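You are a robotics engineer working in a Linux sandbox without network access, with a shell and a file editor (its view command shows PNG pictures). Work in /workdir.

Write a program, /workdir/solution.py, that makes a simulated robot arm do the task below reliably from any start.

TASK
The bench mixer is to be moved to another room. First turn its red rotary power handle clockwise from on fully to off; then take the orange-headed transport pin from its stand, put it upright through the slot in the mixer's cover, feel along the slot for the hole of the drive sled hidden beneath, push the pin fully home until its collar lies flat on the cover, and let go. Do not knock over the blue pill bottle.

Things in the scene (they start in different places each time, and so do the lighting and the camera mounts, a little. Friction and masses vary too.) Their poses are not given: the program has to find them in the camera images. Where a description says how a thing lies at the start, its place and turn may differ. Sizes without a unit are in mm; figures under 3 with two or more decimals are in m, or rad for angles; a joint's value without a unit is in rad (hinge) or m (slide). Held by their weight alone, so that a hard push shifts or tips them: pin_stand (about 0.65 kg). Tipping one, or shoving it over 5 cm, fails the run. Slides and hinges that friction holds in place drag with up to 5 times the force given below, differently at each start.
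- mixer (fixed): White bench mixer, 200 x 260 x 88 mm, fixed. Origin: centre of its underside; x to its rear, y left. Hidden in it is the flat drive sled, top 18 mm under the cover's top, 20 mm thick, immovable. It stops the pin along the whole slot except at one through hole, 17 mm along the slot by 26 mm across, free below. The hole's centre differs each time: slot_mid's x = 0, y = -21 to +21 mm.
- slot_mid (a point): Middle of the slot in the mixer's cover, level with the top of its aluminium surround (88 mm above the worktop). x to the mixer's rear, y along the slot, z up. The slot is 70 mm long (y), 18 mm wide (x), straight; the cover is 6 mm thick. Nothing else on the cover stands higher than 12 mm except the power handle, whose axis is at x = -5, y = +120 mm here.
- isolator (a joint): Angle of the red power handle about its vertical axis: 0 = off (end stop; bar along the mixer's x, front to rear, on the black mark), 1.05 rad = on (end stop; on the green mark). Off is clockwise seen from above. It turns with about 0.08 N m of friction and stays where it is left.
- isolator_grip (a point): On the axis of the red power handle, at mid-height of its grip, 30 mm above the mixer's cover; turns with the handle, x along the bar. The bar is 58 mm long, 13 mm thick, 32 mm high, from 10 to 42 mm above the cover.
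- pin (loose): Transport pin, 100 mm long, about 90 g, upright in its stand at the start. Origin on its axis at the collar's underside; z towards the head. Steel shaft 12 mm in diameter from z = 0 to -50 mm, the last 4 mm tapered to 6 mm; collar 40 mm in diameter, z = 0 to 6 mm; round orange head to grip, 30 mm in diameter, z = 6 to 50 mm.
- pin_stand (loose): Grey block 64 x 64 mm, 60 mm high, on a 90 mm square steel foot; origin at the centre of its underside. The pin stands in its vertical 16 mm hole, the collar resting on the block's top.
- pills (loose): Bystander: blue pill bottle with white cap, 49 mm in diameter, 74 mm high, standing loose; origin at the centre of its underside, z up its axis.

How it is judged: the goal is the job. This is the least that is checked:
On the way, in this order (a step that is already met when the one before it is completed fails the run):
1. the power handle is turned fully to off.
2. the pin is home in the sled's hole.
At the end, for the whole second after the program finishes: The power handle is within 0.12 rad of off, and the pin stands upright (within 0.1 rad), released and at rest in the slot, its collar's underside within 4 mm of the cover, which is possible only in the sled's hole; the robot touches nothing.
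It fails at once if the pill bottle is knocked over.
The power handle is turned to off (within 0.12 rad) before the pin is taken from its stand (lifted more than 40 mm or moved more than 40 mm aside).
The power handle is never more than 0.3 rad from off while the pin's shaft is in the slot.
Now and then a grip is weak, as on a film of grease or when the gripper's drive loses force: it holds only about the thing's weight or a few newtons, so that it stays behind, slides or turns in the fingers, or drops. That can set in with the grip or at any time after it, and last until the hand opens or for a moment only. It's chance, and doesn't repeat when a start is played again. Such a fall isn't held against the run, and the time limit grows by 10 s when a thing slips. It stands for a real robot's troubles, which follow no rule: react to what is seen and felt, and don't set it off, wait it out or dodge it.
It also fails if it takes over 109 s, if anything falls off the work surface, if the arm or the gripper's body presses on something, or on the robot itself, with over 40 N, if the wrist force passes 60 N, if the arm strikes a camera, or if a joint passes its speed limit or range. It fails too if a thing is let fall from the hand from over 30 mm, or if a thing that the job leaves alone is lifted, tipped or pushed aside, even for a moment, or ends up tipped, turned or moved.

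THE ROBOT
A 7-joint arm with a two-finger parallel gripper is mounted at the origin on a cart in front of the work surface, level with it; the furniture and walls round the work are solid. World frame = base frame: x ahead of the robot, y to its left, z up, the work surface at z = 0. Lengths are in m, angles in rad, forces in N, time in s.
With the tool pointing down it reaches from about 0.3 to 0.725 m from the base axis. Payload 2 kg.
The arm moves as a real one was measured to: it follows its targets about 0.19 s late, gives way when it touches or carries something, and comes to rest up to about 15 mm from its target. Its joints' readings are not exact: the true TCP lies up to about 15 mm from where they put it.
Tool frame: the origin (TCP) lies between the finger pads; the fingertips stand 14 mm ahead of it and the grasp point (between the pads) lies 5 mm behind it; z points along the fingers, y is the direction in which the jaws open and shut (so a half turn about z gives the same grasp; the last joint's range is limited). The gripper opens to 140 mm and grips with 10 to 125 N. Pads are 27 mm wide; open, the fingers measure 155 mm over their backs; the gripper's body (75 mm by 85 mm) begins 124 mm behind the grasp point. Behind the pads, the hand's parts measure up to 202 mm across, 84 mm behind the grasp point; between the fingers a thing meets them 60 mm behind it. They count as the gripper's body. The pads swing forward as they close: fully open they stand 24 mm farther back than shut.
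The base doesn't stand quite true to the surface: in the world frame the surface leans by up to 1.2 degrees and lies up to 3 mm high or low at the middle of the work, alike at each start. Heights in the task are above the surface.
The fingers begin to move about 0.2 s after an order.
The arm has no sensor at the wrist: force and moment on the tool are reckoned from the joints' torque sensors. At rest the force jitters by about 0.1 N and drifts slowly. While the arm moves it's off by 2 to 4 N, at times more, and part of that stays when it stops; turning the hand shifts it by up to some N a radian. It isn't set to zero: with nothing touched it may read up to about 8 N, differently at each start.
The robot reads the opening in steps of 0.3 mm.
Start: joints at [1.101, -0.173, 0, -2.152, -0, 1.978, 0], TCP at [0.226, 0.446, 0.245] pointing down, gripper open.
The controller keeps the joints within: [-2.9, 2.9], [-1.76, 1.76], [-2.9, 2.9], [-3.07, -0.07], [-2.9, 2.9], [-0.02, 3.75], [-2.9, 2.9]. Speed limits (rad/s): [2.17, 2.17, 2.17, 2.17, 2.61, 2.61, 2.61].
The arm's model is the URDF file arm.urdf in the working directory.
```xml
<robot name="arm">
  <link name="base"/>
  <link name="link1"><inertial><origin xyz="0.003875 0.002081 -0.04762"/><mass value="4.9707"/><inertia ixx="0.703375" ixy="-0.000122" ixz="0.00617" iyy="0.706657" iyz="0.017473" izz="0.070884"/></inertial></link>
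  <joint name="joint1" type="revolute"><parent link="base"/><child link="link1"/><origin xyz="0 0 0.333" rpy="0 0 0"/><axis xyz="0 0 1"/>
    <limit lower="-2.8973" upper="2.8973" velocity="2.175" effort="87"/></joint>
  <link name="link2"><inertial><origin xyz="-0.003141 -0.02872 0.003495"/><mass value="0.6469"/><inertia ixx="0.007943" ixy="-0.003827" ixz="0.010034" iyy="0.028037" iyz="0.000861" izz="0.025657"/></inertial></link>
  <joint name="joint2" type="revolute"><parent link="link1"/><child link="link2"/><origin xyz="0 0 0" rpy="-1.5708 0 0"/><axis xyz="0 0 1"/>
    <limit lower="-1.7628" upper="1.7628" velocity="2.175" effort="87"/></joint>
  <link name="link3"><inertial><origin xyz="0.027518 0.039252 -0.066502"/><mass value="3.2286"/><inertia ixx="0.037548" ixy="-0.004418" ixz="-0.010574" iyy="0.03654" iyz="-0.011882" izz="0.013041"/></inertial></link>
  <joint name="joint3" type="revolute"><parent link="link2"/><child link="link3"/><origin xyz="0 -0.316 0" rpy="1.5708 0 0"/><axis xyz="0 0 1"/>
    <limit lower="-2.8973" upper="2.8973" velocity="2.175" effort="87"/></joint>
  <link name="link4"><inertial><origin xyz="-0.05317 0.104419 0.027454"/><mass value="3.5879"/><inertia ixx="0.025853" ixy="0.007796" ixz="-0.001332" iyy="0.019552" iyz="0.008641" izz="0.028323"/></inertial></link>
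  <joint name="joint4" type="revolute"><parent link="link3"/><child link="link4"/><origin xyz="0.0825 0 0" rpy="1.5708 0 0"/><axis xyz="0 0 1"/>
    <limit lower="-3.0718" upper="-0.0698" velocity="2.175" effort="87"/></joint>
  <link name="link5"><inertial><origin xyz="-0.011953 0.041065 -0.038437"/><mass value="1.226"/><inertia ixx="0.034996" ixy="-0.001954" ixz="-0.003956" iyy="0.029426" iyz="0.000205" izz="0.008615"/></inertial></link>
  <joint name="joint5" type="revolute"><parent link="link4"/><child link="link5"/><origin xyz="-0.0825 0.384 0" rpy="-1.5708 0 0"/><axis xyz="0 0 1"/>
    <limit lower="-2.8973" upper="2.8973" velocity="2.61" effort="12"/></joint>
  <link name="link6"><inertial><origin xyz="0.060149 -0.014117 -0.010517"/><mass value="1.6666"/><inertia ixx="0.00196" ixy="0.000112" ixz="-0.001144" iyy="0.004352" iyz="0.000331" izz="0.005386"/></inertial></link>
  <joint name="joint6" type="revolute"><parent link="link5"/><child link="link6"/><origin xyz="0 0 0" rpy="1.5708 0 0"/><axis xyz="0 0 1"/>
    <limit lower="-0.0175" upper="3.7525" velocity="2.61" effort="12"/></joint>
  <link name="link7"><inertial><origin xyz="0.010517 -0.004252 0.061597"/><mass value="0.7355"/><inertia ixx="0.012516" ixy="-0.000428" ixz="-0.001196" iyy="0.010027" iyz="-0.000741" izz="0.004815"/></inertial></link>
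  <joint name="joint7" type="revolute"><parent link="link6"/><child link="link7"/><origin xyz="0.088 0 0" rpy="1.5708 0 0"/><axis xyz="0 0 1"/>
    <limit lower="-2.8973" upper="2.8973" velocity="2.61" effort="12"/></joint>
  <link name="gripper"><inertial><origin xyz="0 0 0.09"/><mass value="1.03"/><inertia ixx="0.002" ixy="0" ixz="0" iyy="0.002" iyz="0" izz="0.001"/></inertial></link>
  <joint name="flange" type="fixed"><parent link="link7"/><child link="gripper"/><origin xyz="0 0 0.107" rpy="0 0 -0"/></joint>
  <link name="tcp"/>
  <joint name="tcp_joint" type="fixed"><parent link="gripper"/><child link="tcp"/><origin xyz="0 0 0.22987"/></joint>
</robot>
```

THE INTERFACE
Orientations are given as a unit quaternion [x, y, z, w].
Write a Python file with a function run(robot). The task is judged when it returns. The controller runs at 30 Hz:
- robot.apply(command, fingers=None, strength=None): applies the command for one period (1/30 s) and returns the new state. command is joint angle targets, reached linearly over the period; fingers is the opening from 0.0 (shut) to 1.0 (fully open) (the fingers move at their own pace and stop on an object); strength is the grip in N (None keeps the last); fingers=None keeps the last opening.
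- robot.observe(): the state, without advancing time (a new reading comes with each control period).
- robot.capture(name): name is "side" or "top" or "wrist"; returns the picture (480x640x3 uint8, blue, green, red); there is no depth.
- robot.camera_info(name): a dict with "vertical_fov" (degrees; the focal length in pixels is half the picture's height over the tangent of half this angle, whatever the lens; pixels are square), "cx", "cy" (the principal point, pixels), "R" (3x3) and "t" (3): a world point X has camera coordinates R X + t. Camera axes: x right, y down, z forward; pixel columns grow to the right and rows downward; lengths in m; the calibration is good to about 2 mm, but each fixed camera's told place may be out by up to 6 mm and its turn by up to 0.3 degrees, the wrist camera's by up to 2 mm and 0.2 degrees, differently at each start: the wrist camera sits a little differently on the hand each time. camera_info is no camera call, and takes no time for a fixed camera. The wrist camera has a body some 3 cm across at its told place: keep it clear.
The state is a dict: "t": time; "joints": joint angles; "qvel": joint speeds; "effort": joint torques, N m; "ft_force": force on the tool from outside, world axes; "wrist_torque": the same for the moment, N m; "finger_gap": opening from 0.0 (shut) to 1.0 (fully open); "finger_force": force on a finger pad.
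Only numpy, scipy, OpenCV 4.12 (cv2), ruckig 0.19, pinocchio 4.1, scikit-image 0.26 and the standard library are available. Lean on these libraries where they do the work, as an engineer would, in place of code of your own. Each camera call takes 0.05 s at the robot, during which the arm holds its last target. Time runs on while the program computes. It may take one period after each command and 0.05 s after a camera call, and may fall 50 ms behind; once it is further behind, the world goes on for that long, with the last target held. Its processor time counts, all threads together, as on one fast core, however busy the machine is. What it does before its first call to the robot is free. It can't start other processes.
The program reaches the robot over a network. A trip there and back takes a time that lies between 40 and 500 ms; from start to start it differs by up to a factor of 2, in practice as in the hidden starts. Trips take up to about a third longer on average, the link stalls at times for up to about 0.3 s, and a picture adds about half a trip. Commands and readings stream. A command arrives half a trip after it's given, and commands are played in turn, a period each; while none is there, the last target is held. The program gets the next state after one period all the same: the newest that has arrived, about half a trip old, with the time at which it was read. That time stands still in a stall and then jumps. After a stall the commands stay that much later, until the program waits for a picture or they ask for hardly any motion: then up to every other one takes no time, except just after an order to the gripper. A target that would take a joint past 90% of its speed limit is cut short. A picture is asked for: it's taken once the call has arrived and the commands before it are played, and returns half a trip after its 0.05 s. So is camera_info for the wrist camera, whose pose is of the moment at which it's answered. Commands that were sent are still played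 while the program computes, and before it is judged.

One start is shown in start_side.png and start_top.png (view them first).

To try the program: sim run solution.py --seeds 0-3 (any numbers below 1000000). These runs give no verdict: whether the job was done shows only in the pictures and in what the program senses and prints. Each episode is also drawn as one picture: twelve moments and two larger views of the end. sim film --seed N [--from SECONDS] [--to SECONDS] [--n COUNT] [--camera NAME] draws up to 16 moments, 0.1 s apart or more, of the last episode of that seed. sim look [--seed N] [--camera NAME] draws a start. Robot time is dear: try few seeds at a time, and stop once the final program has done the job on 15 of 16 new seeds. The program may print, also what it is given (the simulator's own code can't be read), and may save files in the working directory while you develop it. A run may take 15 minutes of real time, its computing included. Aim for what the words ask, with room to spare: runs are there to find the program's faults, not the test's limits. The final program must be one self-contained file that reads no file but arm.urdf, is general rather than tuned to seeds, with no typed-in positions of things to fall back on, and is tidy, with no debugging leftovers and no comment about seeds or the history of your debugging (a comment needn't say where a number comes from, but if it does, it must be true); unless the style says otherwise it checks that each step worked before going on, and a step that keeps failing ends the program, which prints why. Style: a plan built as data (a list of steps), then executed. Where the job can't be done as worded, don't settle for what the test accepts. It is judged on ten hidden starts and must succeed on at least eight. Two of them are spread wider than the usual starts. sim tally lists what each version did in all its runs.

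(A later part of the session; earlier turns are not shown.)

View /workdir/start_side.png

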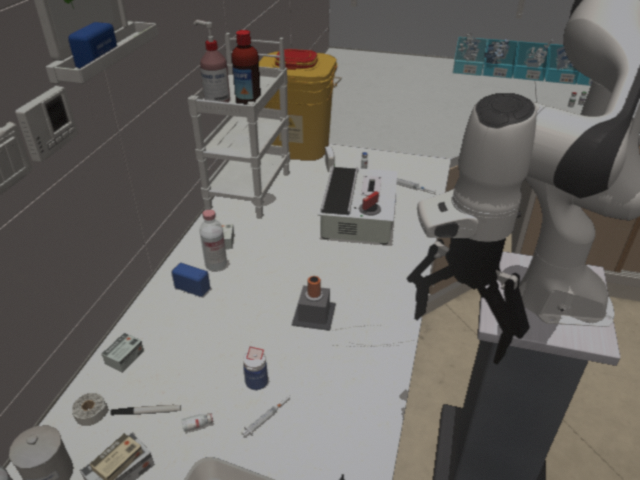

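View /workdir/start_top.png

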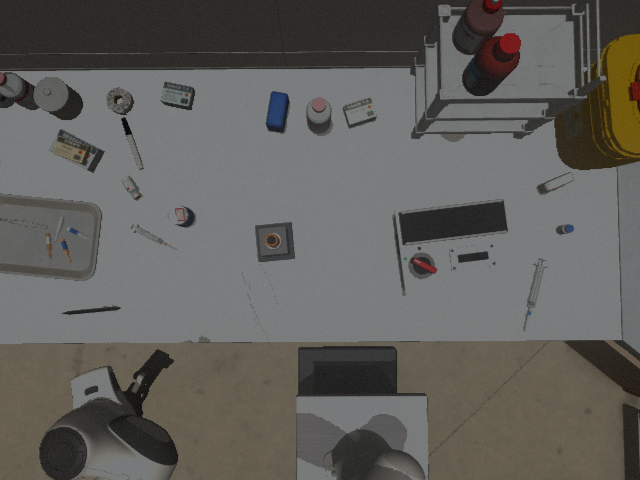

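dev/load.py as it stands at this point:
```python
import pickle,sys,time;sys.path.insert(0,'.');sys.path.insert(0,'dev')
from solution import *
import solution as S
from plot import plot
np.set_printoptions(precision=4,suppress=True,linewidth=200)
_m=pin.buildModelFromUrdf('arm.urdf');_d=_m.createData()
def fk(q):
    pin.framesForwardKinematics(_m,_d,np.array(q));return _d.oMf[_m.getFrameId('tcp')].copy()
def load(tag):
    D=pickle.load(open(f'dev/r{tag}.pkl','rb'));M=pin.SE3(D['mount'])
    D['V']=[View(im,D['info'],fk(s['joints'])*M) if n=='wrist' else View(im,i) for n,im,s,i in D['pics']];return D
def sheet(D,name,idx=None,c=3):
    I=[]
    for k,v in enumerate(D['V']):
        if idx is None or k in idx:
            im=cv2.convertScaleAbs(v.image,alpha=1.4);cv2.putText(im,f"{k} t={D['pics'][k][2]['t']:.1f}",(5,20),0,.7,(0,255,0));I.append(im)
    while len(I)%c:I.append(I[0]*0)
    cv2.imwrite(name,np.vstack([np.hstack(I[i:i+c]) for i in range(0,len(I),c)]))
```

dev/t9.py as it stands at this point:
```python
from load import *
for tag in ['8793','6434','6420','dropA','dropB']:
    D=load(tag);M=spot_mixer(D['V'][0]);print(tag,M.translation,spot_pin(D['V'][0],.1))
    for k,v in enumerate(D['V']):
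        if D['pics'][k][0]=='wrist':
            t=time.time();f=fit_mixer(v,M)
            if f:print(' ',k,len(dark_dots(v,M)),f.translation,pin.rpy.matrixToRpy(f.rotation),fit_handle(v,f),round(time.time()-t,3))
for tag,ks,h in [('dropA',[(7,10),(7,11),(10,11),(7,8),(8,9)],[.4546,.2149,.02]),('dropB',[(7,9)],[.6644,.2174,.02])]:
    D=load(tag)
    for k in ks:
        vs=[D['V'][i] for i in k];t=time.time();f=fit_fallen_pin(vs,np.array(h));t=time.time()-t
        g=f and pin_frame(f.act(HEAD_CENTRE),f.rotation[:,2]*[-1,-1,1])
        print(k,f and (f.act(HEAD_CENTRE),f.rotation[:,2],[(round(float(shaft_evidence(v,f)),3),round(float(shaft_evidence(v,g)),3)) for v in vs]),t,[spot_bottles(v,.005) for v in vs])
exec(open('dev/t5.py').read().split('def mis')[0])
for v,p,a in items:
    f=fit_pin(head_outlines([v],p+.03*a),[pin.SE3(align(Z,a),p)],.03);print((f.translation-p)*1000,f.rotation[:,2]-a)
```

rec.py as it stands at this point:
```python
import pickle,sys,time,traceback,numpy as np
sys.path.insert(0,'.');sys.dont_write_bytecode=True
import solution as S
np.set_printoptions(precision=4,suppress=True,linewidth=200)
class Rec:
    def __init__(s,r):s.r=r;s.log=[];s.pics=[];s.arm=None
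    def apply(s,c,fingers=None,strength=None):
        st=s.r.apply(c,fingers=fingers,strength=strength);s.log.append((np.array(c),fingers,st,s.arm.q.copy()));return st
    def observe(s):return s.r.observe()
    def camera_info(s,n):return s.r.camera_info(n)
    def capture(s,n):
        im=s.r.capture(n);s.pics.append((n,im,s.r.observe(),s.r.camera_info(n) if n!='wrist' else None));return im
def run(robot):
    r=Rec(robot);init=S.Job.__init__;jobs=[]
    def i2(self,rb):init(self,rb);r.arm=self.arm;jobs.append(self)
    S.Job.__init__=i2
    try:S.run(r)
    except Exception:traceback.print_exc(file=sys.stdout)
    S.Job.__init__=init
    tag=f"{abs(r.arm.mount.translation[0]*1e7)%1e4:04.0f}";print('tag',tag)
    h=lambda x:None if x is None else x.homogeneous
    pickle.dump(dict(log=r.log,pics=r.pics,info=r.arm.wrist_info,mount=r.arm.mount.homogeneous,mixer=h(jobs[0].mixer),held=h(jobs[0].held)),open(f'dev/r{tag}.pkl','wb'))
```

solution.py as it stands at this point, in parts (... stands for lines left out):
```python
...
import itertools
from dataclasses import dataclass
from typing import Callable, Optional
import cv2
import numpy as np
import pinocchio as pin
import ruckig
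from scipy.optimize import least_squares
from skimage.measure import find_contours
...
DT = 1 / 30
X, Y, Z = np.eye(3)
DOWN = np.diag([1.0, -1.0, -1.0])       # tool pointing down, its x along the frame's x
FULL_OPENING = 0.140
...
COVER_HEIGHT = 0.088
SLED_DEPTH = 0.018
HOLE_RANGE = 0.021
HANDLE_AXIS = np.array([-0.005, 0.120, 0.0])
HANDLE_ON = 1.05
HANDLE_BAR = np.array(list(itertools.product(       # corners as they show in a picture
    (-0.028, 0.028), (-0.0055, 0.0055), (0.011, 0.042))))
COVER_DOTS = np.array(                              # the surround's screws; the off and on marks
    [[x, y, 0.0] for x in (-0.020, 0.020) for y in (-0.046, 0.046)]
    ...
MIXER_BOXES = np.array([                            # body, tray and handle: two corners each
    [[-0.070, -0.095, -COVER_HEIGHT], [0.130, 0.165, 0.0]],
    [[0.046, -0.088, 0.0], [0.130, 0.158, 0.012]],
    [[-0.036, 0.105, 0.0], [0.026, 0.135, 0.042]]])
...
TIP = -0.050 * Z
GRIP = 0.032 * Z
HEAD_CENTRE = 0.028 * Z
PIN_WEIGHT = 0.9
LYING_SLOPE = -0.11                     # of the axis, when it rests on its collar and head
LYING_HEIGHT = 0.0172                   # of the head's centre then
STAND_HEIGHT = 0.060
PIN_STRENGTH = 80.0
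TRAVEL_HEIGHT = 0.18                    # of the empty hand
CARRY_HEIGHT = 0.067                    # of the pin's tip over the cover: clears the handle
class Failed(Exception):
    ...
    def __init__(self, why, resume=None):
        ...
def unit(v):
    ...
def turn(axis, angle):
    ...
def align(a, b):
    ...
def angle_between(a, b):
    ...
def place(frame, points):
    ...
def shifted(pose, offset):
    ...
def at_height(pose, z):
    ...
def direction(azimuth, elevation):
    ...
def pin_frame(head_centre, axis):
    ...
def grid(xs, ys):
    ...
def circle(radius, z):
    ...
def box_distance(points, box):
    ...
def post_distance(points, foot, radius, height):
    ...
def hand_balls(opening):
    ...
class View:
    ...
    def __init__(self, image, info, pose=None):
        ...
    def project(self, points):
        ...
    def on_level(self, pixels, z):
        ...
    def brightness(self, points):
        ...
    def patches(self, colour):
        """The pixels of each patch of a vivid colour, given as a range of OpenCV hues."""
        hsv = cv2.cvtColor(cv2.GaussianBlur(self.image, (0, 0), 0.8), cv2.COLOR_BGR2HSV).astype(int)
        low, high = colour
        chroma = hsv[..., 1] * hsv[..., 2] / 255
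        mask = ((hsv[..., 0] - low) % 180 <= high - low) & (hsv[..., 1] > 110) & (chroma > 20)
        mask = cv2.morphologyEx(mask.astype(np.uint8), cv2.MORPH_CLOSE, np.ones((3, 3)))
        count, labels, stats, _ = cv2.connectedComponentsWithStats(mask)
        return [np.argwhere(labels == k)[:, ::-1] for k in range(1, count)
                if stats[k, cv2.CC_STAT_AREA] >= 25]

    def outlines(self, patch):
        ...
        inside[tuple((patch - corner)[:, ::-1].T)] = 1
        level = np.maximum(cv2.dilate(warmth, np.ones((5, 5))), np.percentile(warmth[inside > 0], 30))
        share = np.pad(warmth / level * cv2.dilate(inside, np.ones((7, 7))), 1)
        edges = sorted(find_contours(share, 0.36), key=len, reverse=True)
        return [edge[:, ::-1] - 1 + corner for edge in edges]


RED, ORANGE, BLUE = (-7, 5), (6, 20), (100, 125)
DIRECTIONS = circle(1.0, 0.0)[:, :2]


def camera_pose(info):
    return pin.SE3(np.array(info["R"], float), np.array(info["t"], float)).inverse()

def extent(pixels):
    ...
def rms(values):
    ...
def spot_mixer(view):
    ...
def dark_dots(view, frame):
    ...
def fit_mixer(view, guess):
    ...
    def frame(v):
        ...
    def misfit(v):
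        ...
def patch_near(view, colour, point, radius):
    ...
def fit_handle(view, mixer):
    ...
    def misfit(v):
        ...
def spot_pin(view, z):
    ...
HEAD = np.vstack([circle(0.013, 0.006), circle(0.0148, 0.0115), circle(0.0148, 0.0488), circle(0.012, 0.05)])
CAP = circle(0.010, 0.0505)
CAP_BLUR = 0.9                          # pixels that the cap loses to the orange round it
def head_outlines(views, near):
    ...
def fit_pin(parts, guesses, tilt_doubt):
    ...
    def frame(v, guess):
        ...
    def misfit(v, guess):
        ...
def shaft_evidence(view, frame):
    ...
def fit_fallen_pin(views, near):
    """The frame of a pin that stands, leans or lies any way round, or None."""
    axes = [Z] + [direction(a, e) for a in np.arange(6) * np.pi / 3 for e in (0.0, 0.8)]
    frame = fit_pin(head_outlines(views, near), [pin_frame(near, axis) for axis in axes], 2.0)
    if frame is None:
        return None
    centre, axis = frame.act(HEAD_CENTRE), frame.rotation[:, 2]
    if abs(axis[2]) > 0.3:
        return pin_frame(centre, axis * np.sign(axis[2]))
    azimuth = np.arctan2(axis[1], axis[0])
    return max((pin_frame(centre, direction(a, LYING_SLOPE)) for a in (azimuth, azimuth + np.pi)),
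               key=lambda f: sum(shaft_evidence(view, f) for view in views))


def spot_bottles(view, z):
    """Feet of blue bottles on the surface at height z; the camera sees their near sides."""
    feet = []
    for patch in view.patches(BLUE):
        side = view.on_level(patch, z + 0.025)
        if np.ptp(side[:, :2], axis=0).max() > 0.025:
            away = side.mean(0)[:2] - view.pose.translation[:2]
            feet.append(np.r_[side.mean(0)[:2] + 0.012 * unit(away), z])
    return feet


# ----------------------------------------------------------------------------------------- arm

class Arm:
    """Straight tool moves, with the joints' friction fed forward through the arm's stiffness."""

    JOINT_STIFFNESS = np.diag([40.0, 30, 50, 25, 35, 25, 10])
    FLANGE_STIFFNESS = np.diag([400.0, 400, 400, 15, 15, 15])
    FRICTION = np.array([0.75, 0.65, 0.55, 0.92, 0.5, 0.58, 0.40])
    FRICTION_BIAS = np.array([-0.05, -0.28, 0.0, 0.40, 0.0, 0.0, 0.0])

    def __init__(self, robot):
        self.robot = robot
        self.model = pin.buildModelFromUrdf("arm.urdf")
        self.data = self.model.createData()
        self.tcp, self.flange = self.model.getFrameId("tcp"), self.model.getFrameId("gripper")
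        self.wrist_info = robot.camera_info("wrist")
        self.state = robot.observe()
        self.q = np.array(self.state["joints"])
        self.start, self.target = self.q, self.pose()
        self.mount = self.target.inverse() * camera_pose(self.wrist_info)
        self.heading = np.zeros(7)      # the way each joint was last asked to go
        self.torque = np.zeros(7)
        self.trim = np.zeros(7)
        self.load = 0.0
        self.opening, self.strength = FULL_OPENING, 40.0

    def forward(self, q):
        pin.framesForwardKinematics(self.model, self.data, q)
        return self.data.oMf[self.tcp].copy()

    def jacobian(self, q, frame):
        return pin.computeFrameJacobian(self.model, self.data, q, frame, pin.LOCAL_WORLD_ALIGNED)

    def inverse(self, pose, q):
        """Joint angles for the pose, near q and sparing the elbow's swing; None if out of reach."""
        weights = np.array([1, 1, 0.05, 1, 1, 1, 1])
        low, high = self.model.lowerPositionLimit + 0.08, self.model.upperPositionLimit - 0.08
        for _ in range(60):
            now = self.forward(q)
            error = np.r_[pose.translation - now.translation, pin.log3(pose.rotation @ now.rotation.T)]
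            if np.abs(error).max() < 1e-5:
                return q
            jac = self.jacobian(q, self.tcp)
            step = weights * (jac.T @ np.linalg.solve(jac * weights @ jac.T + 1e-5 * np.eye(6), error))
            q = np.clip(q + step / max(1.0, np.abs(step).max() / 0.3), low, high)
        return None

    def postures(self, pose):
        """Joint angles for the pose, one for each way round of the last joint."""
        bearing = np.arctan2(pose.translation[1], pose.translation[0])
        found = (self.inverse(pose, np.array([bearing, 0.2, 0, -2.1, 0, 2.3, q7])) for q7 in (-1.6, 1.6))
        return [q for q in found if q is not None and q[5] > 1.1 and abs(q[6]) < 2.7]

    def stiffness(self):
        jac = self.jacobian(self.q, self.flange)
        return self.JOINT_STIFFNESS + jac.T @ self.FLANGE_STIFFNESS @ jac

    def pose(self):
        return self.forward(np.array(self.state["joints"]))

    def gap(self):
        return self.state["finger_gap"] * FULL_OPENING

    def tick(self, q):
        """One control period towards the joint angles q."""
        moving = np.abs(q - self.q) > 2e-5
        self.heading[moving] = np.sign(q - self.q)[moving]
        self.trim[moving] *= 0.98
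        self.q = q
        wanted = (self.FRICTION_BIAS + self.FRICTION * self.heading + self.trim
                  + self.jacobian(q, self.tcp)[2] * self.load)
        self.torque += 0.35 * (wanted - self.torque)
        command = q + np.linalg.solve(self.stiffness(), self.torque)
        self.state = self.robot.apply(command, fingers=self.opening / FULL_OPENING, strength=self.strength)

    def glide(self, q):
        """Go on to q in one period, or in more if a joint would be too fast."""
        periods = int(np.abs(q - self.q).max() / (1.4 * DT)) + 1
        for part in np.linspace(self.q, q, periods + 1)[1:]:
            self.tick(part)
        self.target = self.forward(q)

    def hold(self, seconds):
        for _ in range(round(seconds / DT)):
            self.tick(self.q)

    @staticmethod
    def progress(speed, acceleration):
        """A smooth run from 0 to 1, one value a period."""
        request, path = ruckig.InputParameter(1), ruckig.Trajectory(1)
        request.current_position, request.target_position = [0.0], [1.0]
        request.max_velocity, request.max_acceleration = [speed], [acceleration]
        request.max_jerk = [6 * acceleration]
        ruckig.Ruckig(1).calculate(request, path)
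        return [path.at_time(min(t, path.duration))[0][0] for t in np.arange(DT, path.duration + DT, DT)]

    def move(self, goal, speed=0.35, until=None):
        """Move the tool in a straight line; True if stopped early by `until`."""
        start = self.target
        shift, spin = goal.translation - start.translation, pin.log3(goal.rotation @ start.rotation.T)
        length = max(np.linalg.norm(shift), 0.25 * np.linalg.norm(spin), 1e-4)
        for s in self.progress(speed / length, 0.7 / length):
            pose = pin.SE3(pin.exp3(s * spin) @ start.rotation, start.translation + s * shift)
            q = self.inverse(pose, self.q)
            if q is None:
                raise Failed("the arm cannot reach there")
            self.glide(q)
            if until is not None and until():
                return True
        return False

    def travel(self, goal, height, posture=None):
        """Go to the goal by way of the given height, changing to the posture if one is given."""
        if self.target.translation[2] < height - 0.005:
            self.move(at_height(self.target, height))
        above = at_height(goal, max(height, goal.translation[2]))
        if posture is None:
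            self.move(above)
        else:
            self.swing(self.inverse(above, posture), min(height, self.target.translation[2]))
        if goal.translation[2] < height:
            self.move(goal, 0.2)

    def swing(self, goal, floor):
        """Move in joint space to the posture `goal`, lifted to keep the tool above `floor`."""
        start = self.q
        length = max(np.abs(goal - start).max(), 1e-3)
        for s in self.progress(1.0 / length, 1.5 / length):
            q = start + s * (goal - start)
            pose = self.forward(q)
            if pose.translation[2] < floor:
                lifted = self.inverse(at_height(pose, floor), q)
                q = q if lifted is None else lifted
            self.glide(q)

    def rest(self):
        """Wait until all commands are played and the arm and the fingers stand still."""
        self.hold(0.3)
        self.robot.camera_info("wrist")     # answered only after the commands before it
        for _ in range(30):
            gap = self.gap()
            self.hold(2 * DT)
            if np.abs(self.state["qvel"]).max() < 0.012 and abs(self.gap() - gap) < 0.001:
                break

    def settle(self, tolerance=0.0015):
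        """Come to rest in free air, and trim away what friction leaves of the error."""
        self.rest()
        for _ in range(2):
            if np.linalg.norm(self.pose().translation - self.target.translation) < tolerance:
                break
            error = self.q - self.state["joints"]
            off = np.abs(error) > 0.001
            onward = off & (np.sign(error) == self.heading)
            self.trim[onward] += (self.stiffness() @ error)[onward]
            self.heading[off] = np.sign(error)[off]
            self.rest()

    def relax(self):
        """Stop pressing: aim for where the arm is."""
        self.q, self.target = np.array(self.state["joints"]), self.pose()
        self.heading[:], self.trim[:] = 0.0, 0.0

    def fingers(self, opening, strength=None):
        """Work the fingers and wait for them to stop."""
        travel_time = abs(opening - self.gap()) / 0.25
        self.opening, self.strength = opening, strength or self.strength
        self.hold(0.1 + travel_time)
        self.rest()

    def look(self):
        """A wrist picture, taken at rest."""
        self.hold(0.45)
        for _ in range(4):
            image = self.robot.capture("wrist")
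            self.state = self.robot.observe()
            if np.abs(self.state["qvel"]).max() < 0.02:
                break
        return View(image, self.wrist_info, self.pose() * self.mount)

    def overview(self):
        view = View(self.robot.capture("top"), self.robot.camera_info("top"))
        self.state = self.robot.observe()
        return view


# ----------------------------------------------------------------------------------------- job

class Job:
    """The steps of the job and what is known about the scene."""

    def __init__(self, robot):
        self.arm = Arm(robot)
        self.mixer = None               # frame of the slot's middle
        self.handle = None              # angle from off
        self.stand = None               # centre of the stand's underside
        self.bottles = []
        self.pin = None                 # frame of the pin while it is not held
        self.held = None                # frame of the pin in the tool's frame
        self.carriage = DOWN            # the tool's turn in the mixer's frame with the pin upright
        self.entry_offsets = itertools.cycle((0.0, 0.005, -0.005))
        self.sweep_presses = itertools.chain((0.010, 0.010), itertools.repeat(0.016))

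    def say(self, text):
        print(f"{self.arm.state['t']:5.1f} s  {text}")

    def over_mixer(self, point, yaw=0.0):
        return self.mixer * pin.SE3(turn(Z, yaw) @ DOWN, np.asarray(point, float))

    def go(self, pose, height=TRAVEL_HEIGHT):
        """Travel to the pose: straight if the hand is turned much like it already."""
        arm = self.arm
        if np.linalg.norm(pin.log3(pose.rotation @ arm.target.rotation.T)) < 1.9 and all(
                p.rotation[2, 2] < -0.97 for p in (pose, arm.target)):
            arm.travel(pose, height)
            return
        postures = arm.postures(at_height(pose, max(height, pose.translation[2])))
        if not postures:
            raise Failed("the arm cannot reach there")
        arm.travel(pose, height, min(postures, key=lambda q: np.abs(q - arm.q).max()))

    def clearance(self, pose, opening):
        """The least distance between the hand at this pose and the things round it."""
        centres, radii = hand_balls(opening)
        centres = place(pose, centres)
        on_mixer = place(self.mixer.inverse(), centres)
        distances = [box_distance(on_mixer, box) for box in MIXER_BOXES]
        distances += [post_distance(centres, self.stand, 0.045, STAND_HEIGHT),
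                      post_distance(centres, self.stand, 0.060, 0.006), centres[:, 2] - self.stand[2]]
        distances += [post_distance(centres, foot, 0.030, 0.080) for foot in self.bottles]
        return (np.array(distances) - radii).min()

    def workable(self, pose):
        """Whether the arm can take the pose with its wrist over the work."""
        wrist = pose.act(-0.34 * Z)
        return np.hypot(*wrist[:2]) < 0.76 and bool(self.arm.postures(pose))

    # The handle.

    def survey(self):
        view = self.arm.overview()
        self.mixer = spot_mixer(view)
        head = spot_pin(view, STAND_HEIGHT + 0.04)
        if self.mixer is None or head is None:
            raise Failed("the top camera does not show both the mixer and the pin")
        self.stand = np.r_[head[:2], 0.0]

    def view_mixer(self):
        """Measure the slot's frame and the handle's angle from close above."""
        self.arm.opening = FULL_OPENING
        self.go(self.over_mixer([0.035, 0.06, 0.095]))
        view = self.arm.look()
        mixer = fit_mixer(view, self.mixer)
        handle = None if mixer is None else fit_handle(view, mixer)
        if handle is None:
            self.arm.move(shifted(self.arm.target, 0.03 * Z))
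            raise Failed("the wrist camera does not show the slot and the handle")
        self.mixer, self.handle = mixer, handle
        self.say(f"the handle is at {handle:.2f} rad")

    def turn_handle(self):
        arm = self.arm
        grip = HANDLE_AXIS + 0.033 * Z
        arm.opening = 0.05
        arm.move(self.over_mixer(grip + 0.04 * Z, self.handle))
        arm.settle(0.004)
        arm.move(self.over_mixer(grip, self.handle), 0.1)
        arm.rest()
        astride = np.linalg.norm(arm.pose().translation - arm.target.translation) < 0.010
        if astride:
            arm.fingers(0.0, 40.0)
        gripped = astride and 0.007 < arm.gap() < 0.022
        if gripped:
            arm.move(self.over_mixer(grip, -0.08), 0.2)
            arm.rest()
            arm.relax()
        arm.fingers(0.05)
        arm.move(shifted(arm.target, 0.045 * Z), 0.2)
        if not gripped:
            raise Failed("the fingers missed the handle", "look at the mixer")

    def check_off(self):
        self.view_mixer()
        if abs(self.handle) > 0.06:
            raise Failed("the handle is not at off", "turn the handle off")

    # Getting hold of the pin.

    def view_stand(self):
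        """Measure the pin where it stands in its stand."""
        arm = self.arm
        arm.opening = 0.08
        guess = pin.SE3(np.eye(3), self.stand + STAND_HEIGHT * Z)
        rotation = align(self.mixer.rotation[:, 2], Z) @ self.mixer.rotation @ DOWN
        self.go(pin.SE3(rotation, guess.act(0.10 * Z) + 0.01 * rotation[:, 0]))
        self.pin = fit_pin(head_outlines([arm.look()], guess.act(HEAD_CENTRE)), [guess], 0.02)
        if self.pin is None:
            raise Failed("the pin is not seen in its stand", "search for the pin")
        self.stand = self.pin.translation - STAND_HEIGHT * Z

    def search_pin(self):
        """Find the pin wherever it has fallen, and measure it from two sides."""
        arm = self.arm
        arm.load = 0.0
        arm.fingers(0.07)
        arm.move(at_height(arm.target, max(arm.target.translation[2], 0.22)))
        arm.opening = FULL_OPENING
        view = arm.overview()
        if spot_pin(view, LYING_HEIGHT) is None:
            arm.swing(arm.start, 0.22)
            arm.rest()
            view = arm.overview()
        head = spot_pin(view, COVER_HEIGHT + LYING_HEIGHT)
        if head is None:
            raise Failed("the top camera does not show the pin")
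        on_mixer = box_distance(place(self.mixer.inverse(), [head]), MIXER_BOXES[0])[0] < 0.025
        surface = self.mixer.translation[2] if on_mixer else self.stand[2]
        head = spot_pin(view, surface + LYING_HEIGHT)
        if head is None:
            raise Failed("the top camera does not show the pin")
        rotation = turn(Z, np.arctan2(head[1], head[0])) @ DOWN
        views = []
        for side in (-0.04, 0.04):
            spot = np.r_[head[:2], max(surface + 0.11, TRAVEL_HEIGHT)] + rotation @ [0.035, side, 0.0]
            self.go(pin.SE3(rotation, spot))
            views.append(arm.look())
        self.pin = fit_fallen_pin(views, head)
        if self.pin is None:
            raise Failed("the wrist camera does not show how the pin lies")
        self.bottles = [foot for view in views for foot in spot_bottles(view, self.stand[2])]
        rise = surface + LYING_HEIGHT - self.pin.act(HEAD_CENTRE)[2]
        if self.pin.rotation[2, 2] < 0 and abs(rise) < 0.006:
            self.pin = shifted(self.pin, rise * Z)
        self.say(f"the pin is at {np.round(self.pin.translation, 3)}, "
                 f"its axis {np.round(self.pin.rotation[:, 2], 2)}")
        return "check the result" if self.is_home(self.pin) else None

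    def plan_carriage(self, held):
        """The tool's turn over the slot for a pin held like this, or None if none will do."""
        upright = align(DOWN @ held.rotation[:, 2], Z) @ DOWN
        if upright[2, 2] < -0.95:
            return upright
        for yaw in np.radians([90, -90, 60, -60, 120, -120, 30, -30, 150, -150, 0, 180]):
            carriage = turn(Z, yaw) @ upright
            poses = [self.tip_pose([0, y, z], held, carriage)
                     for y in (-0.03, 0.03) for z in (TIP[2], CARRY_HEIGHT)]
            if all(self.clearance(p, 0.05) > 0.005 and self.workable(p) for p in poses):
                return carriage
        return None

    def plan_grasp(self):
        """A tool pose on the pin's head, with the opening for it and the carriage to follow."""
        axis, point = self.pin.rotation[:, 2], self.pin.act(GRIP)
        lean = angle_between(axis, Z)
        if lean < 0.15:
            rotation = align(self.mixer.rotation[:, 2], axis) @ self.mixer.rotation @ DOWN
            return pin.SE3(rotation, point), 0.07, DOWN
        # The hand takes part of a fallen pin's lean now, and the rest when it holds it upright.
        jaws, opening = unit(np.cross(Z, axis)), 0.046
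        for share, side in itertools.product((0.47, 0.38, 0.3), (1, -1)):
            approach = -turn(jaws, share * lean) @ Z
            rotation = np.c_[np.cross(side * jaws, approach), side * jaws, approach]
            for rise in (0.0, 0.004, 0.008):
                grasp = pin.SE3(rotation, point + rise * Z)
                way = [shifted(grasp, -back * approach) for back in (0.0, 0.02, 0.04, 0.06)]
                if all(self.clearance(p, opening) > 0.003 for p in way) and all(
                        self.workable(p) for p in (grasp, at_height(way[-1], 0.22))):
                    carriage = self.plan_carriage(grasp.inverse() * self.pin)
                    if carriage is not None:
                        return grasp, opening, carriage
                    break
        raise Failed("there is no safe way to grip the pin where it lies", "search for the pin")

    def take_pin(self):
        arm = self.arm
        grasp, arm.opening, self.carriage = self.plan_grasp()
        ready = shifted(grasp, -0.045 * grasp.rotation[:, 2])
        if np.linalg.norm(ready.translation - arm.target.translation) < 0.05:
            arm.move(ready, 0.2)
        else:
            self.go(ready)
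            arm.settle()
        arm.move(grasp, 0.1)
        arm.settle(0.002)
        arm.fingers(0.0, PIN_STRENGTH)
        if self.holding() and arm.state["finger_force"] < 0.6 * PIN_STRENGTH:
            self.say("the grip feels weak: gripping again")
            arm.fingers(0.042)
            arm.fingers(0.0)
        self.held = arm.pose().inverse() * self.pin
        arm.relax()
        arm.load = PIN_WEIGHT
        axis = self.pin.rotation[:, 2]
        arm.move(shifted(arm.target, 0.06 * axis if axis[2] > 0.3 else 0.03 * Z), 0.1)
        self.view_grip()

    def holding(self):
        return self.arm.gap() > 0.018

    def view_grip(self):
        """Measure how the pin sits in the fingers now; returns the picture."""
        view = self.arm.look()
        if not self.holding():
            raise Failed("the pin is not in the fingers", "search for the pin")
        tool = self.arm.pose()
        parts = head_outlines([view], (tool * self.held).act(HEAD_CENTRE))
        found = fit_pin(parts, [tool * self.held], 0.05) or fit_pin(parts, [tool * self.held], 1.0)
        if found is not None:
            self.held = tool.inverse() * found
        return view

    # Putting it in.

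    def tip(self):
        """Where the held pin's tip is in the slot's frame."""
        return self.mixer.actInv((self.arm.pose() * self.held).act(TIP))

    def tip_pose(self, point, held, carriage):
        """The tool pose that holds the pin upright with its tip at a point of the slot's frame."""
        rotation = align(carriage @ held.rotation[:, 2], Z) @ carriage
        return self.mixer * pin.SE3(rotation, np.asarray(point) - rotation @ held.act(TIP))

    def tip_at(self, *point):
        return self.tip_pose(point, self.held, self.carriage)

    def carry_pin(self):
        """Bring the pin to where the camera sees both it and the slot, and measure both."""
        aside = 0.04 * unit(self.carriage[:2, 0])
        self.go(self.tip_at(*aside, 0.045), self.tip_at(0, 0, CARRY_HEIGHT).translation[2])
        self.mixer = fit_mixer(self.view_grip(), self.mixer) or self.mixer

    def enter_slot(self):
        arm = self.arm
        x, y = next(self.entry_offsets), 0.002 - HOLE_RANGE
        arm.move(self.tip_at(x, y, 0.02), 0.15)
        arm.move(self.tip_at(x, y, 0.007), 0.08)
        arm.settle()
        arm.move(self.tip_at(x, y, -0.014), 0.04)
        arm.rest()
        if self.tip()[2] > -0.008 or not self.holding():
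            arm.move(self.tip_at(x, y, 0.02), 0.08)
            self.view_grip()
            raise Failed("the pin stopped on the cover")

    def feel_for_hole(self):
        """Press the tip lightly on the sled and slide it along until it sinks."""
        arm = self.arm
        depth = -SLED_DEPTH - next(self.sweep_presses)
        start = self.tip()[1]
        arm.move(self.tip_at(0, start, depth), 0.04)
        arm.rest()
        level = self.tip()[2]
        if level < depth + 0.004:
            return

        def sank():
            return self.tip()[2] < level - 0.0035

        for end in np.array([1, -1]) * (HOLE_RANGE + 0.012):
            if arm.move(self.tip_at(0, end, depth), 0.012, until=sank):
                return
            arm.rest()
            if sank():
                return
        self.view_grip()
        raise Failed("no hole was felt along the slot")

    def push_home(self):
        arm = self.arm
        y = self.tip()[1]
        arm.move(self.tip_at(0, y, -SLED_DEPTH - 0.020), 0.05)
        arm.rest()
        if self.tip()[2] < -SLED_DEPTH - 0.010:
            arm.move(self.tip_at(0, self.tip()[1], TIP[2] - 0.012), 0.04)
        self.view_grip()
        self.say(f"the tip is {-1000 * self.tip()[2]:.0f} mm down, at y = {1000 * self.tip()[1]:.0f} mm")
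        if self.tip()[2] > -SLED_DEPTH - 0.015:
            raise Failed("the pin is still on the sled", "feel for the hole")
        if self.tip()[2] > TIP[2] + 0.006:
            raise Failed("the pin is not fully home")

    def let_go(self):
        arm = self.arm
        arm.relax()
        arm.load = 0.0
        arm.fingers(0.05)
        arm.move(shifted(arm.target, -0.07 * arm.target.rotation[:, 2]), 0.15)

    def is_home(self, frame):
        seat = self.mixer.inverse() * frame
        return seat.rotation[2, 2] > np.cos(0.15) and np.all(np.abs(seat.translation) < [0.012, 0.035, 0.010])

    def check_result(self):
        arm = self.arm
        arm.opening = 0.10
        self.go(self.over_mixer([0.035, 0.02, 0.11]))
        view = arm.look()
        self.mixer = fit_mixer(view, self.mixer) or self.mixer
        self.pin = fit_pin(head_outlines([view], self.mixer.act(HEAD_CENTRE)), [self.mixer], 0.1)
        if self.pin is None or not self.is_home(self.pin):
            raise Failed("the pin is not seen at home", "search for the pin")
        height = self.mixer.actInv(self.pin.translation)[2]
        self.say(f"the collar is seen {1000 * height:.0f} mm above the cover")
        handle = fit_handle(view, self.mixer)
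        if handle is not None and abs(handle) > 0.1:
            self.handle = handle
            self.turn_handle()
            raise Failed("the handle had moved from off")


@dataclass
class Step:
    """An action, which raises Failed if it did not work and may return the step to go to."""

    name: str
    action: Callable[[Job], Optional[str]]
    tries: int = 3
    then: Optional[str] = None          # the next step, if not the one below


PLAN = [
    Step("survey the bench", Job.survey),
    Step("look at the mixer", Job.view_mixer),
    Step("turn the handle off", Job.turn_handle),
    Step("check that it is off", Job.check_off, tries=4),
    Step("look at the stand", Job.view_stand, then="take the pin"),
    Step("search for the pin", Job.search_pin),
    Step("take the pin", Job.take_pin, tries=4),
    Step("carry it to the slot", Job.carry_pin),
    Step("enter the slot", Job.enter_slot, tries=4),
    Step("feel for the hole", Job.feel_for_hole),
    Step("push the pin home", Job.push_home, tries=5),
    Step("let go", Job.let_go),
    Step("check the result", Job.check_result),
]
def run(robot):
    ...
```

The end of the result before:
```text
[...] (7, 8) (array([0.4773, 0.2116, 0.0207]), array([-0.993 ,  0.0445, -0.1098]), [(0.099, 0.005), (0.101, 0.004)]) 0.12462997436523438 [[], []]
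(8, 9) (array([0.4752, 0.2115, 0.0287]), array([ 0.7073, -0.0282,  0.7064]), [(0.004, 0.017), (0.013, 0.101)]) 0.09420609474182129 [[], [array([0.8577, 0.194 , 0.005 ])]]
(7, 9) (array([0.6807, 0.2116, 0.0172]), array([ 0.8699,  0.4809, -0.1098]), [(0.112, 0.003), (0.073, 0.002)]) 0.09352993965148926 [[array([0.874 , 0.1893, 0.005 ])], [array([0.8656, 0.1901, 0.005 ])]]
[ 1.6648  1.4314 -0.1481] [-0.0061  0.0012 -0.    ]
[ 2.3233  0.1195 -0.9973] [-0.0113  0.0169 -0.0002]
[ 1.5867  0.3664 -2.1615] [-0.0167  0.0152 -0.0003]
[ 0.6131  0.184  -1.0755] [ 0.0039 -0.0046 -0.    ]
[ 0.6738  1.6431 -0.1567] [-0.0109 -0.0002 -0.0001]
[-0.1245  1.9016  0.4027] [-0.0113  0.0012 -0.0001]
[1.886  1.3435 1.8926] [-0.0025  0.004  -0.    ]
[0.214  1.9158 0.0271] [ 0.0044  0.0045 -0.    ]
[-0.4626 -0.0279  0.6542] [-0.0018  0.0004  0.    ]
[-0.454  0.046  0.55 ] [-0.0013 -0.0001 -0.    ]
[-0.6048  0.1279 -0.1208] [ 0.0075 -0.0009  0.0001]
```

```bash
cd /workdir; cat > dev/t10.py <<'E'
from load import *
for tag,k,pts in [('dropA',7,[(393,345),(385,350)]),('dropA',10,[(322,345),(322,350)]),('dropB',9,[(343,195),(330,203)]),('dropB',7,[(338,135),(345,158)]),('8793',3,[(408,245)])]:
    v=load(tag)['V'][k];b=cv2.GaussianBlur(v.image,(0,0),.8);h=cv2.cvtColor(b,cv2.COLOR_BGR2HSV);print([(b[y,x].tolist(),h[y,x].tolist()) for x,y in pts],[len(p) for p in v.patches(BLUE)])
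E
python3 dev/t10.py
```

```text
[([55, 44, 40], [112, 70, 55]), ([51, 40, 36], [112, 75, 51])] [72, 41]
[([48, 39, 34], [109, 74, 48]), ([51, 42, 39], [113, 60, 51])] [86]
[([84, 87, 88], [23, 12, 88]), ([40, 22, 13], [110, 172, 40])] [53, 2271]
[([93, 81, 74], [109, 52, 93]), ([62, 50, 43], [109, 78, 62])] [39, 2825]
[([57, 50, 47], [111, 45, 57])] [2474]
```

```bash
cd /workdir; python3 - <<'E'
s=open('solution.py').read()
def rep(a,b):
    global s
    assert s.count(a)==1,a
    s=s.replace(a,b)
rep('''each patch of a vivid colour, given as a range of OpenCV hues."""''','''each patch of a colour."""''')
rep("low, high = colour","low, high, saturation, least_chroma = colour")
rep("& (hsv[..., 1] > 110) & (chroma > 20)","& (hsv[..., 1] > saturation) & (chroma > least_chroma)")
rep("RED, ORANGE, BLUE = (-7, 5), (6, 20), (100, 125)","# Colours: range of OpenCV hues, least saturation, least chroma.\nRED, ORANGE, BLUE = (-7, 5, 110, 20), (6, 20, 110, 20), (100, 122, 45, 9)")
rep('''    axes = [Z] + [direction(a, e) for a in np.arange(6) * np.pi / 3 for e in (0.0, 0.8)]
    frame = fit_pin(head_outlines(views, near), [pin_frame(near, axis) for axis in axes], 2.0)
''','''    parts = head_outlines(views, near)
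    cap_shows = len(parts) > len(views)
    axes = [direction(a, 0.9 if cap_shows else 0.0) for a in np.arange(8) * np.pi / 4]
    frame = fit_pin(parts, [pin_frame(near, axis) for axis in axes], 1.0 if cap_shows else 0.2)
''')
rep("    if abs(axis[2]) > 0.3:\n","    if cap_shows and abs(axis[2]) > 0.15:\n")
rep("abs(rise) < 0.006","abs(rise) < 0.015")
rep('''        if np.ptp(side[:, :2], axis=0).max() > 0.025:''','''        if len(patch) > 50 and 0.025 < np.ptp(side[:, :2], axis=0).max() < 0.09 and view.grey[
                patch[:, 1], patch[:, 0]].mean() > 20:''')
open('solution.py','w').write(s)
E
python3 dev/t10.py; python3 dev/t9.py | grep '^('; sed -i 's/BLUE)/BLUE)/' dev/t10.py; python3 - <<'E'
import sys;sys.path.insert(0,'/workdir/dev')
import os;os.chdir('/workdir')
from load import *
out=[]
for tag,ks in [('dropA',(7,9,10)),('dropB',(7,9)),('8793',(3,))]:
  for k in ks:
    v=load(tag)['V'][k];im=v.image.copy()
    for p in v.patches(BLUE):im[p[:,1],p[:,0]]=(255,0,0)
    for f in spot_bottles(v,.005):
        for z in (0,.074):cv2.polylines(im,[v.project(circle(.03,z)+f).astype(np.int32)],True,(0,255,0))
    out.append(im)
cv2.imwrite('m1.png',np.vstack([np.hstack(out[:3]),np.hstack(out[3:])]))
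E
```

View /workdir/m1.png

```text
[([55, 44, 40], [112, 70, 55]), ([51, 40, 36], [112, 75, 51])] [105, 930]
[([48, 39, 34], [109, 74, 48]), ([51, 42, 39], [113, 60, 51])] [121, 874]
[([84, 87, 88], [23, 12, 88]), ([40, 22, 13], [110, 172, 40])] [123, 2465]
[([93, 81, 74], [109, 52, 93]), ([62, 50, 43], [109, 78, 62])] [110, 3062]
[([57, 50, 47], [111, 45, 57])] [601, 2676]
(7, 10) (array([0.4767, 0.211 , 0.0143]), array([-0.9929,  0.0469, -0.1098]), [(0.097, 0.005), (0.103, 0.004)]) 0.06295371055603027 [[array([0.7018, 0.3027, 0.005 ])], [array([0.7012, 0.3032, 0.005 ])]]
(7, 11) (array([0.4773, 0.2113, 0.0125]), array([-0.9929,  0.0464, -0.1098]), [(0.1, 0.005), (0.091, 0.002)]) 0.06153535842895508 [[array([0.7018, 0.3027, 0.005 ])], [array([0.7009, 0.2934, 0.005 ])]]
(10, 11) (array([0.4768, 0.211 , 0.0143]), array([-0.9929,  0.0449, -0.1098]), [(0.106, 0.004), (0.09, 0.002)]) 0.05781888961791992 [[array([0.7012, 0.3032, 0.005 ])], [array([0.7009, 0.2934, 0.005 ])]]
(7, 8) (array([0.4773, 0.2116, 0.0207]), array([-0.993 ,  0.0442, -0.1098]), [(0.099, 0.005), (0.101, 0.004)]) 0.06211709976196289 [[array([0.7018, 0.3027, 0.005 ])], [array([0.6977, 0.3053, 0.005 ])]]
(8, 9) (array([0.4763, 0.2114, 0.0235]), array([-0.9929,  0.0453, -0.1098]), [(0.1, 0.004), (0.106, 0.005)]) 0.05920743942260742 [[array([0.6977, 0.3053, 0.005 ])], [array([0.699 , 0.3005, 0.005 ]), array([0.8463, 0.1951, 0.005 ])]]
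(7, 9) (array([0.6807, 0.2116, 0.0172]), array([ 0.8695,  0.4816, -0.1098]), [(0.11, 0.003), (0.073, 0.002)]) 0.05819582939147949 [[array([0.655 , 0.2447, 0.005 ])], []]
```

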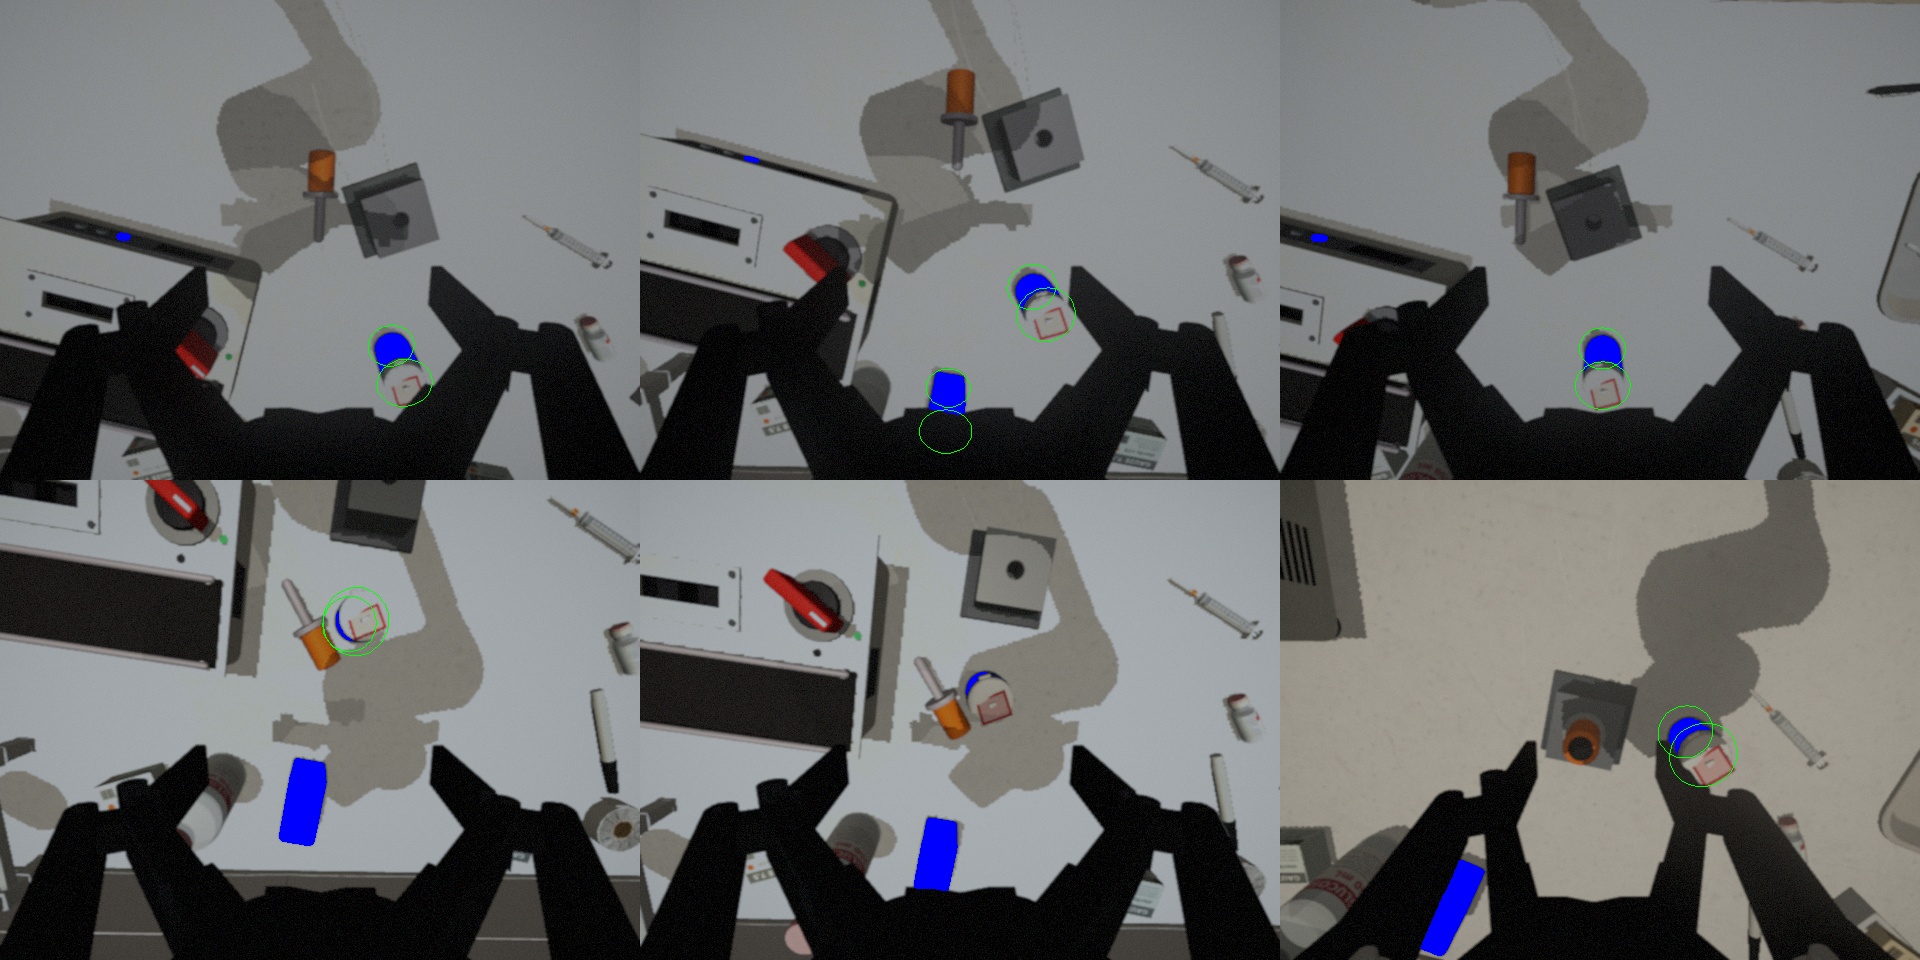

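```bash
cd /workdir; python3 - <<'E'
s=open('solution.py').read()
def rep(a,b):
    global s
    assert s.count(a)==1,a
    s=s.replace(a,b)
rep('''        if len(patch) > 50 and 0.025 < np.ptp(side[:, :2], axis=0).max() < 0.09 and view.grey[
                patch[:, 1], patch[:, 0]].mean() > 20:''','''        if len(patch) > 50 and 0.02 < np.ptp(side[:, :2], axis=0).max() < 0.09:''')
rep("+ 0.012 * unit(away)","+ 0.016 * unit(away)")
rep("        arm.opening = 0.08\n","        arm.opening, arm.load = 0.11, 0.0\n")
rep('''        if self.pin is None:
            raise Failed("the pin is not seen in its stand"''','''        if self.pin is None or abs(self.pin.translation[2] - guess.translation[2]) > 0.028:
            raise Failed("the pin is not seen in its stand"''')
rep('''        self.held = arm.pose().inverse() * self.pin
        arm.relax()
        arm.load = PIN_WEIGHT
        axis = self.pin.rotation[:, 2]
        arm.move(shifted(arm.target, 0.06 * axis if axis[2] > 0.3 else 0.03 * Z), 0.1)
        self.view_grip()
''','''        self.held = arm.pose().inverse() * self.pin
        arm.relax()

    def lift_pin(self):
        arm = self.arm
        axis, held = self.pin.rotation[:, 2], self.held
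        in_stand = axis[2] > 0.98 and np.linalg.norm(self.pin.translation - self.stand - STAND_HEIGHT * Z) < 0.015
        arm.load = PIN_WEIGHT
        arm.move(shifted(arm.target, 0.06 * axis if axis[2] > 0.3 else 0.03 * Z), 0.1)
        self.view_grip("look at the stand" if in_stand else "search for the pin")
        slide = (held.inverse() * self.held).translation[2]
        if in_stand and slide < -0.009:
            arm.move(shifted(arm.target, -(0.06 + slide) * axis), 0.06)
            arm.rest()
            arm.fingers(0.07)
            raise Failed("the pin slid in the fingers and is back in its stand", "look at the stand")
''')
rep("    def view_grip(self):","    def view_grip(self, if_lost=\"search for the pin\"):")
rep('''"the pin is not in the fingers", "search for the pin")''','''"the pin is not in the fingers", if_lost)''')
rep('''    Step("take the pin", Job.take_pin, tries=4),
''','''    Step("grip the pin", Job.grip_pin, tries=2),
    Step("lift the pin", Job.lift_pin, tries=4),
''')
rep("def take_pin","def grip_pin");rep('then="take the pin"','then="grip the pin"')
open('solution.py','w').write(s)
E
cat > drop.py <<'E'
import sys;sys.path.insert(0,'.')
import rec,solution as S,numpy as np
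STEP,TICK=open('dev/mode.txt').read().strip().split(',');TICK=int(TICK)
st={}
say=S.Job.say
def say2(self,t):
    say(self,t)
    if t==STEP and 'n' not in st:st['n']=0
    if self.held is not None and t in('enter the slot','carry it to the slot','let go','feel for the hole'):print('      held',self.held.translation,self.held.rotation[:,2],'tip',self.tip(),'mixer',self.mixer.translation,self.arm.gap(),self.arm.q)
S.Job.say=say2
ap=rec.Rec.apply
def ap2(s,c,fingers=None,strength=None):
    if 'n' in st:
        st['n']+=1
        if TICK<=st['n']<TICK+15:fingers=.034/.14
    return ap(s,c,fingers,strength)
rec.Rec.apply=ap2
def run(r):
    st.clear();rec.run(r)
E
echo "carry it to the slot,50" > dev/mode.txt; sim run drop.py --seeds 6-7
```

```text
seed 6: ran (48.21 s, 0.27 s of it while the program computed)
  peaks (forces smoothed over 0.04 s; joint_speed as a share of its limit): {'wrist_N': 8.04, 'joint_speed': 0.48}
  printed:
      0.1 s  survey the bench
      0.6 s  look at the mixer
      4.2 s  the handle is at 1.00 rad
      4.2 s  turn the handle off
     13.8 s  check that it is off
     15.9 s  the handle is at -0.00 rad
     15.9 s  look at the stand
     19.3 s  grip the pin
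     23.9 s  lift the pin
     25.7 s  carry it to the slot
          held [-0.0025 -0.0021  0.0309] [ 0.0041  0.0008 -1.    ] tip [-0.0918  0.4431 -0.0108] mixer [ 0.6153 -0.1869  0.0972] 0.0264 [ 0.4734  0.2578 -0.0448 -1.845   0.0087  2.1043  0.5176]
     30.1 s  failed: the pin is not in the fingers
     30.1 s  search for the pin
     36.4 s  the pin is at [0.668 0.182 0.026], its axis [ 0.94  0.32 -0.11]
     36.4 s  grip the pin
     36.4 s  failed: there is no safe way to grip the pin where it lies
     36.4 s  search for the pin
     46.7 s  the pin is at [0.668 0.183 0.026], its axis [ 0.94  0.32 -0.11]
     46.7 s  grip the pin
     46.7 s  failed: there is no safe way to grip the pin where it lies
     46.7 s  giving up: 'grip the pin' keeps failing
    tag 6417
seed 7: ran (49.9 s, 0.28 s of it while the program computed)
  peaks (forces smoothed over 0.04 s; joint_speed as a share of its limit): {'wrist_N': 10.21, 'joint_speed': 0.48}
  printed:
      0.1 s  survey the bench
      0.7 s  look at the mixer
      4.2 s  the handle is at 0.94 rad
      4.2 s  turn the handle off
     13.1 s  check that it is off
     15.4 s  the handle is at -0.01 rad
     15.4 s  look at the stand
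     18.8 s  grip the pin
     23.4 s  the grip feels weak: gripping again
     25.3 s  lift the pin
     27.2 s  carry it to the slot
          held [-0.0015 -0.001   0.035 ] [ 0.0096  0.0025 -1.    ] tip [-0.0009  0.4516 -0.0163] mixer [ 0.4352 -0.1577  0.0962] 0.02607 [ 0.5344  0.1564 -0.0329 -1.9749  0.0051  2.1333  0.681 ]
     31.7 s  failed: the pin is not in the fingers
     31.7 s  search for the pin
     37.9 s  the pin is at [0.596 0.054 0.029], its axis [ 0.82 -0.56 -0.11]
     37.9 s  grip the pin
     37.9 s  failed: there is no safe way to grip the pin where it lies
     37.9 s  search for the pin
     48.3 s  the pin is at [0.596 0.054 0.029], its axis [ 0.82 -0.56 -0.11]
     48.3 s  grip the pin
     48.3 s  failed: there is no safe way to grip the pin where it lies
     48.3 s  giving up: 'grip the pin' keeps failing
    tag 6394
seed 6 drawn, picture: /workdir/pics/film_12_6.png
seed 7 drawn, picture: /workdir/pics/film_12_7.png
2 run
```

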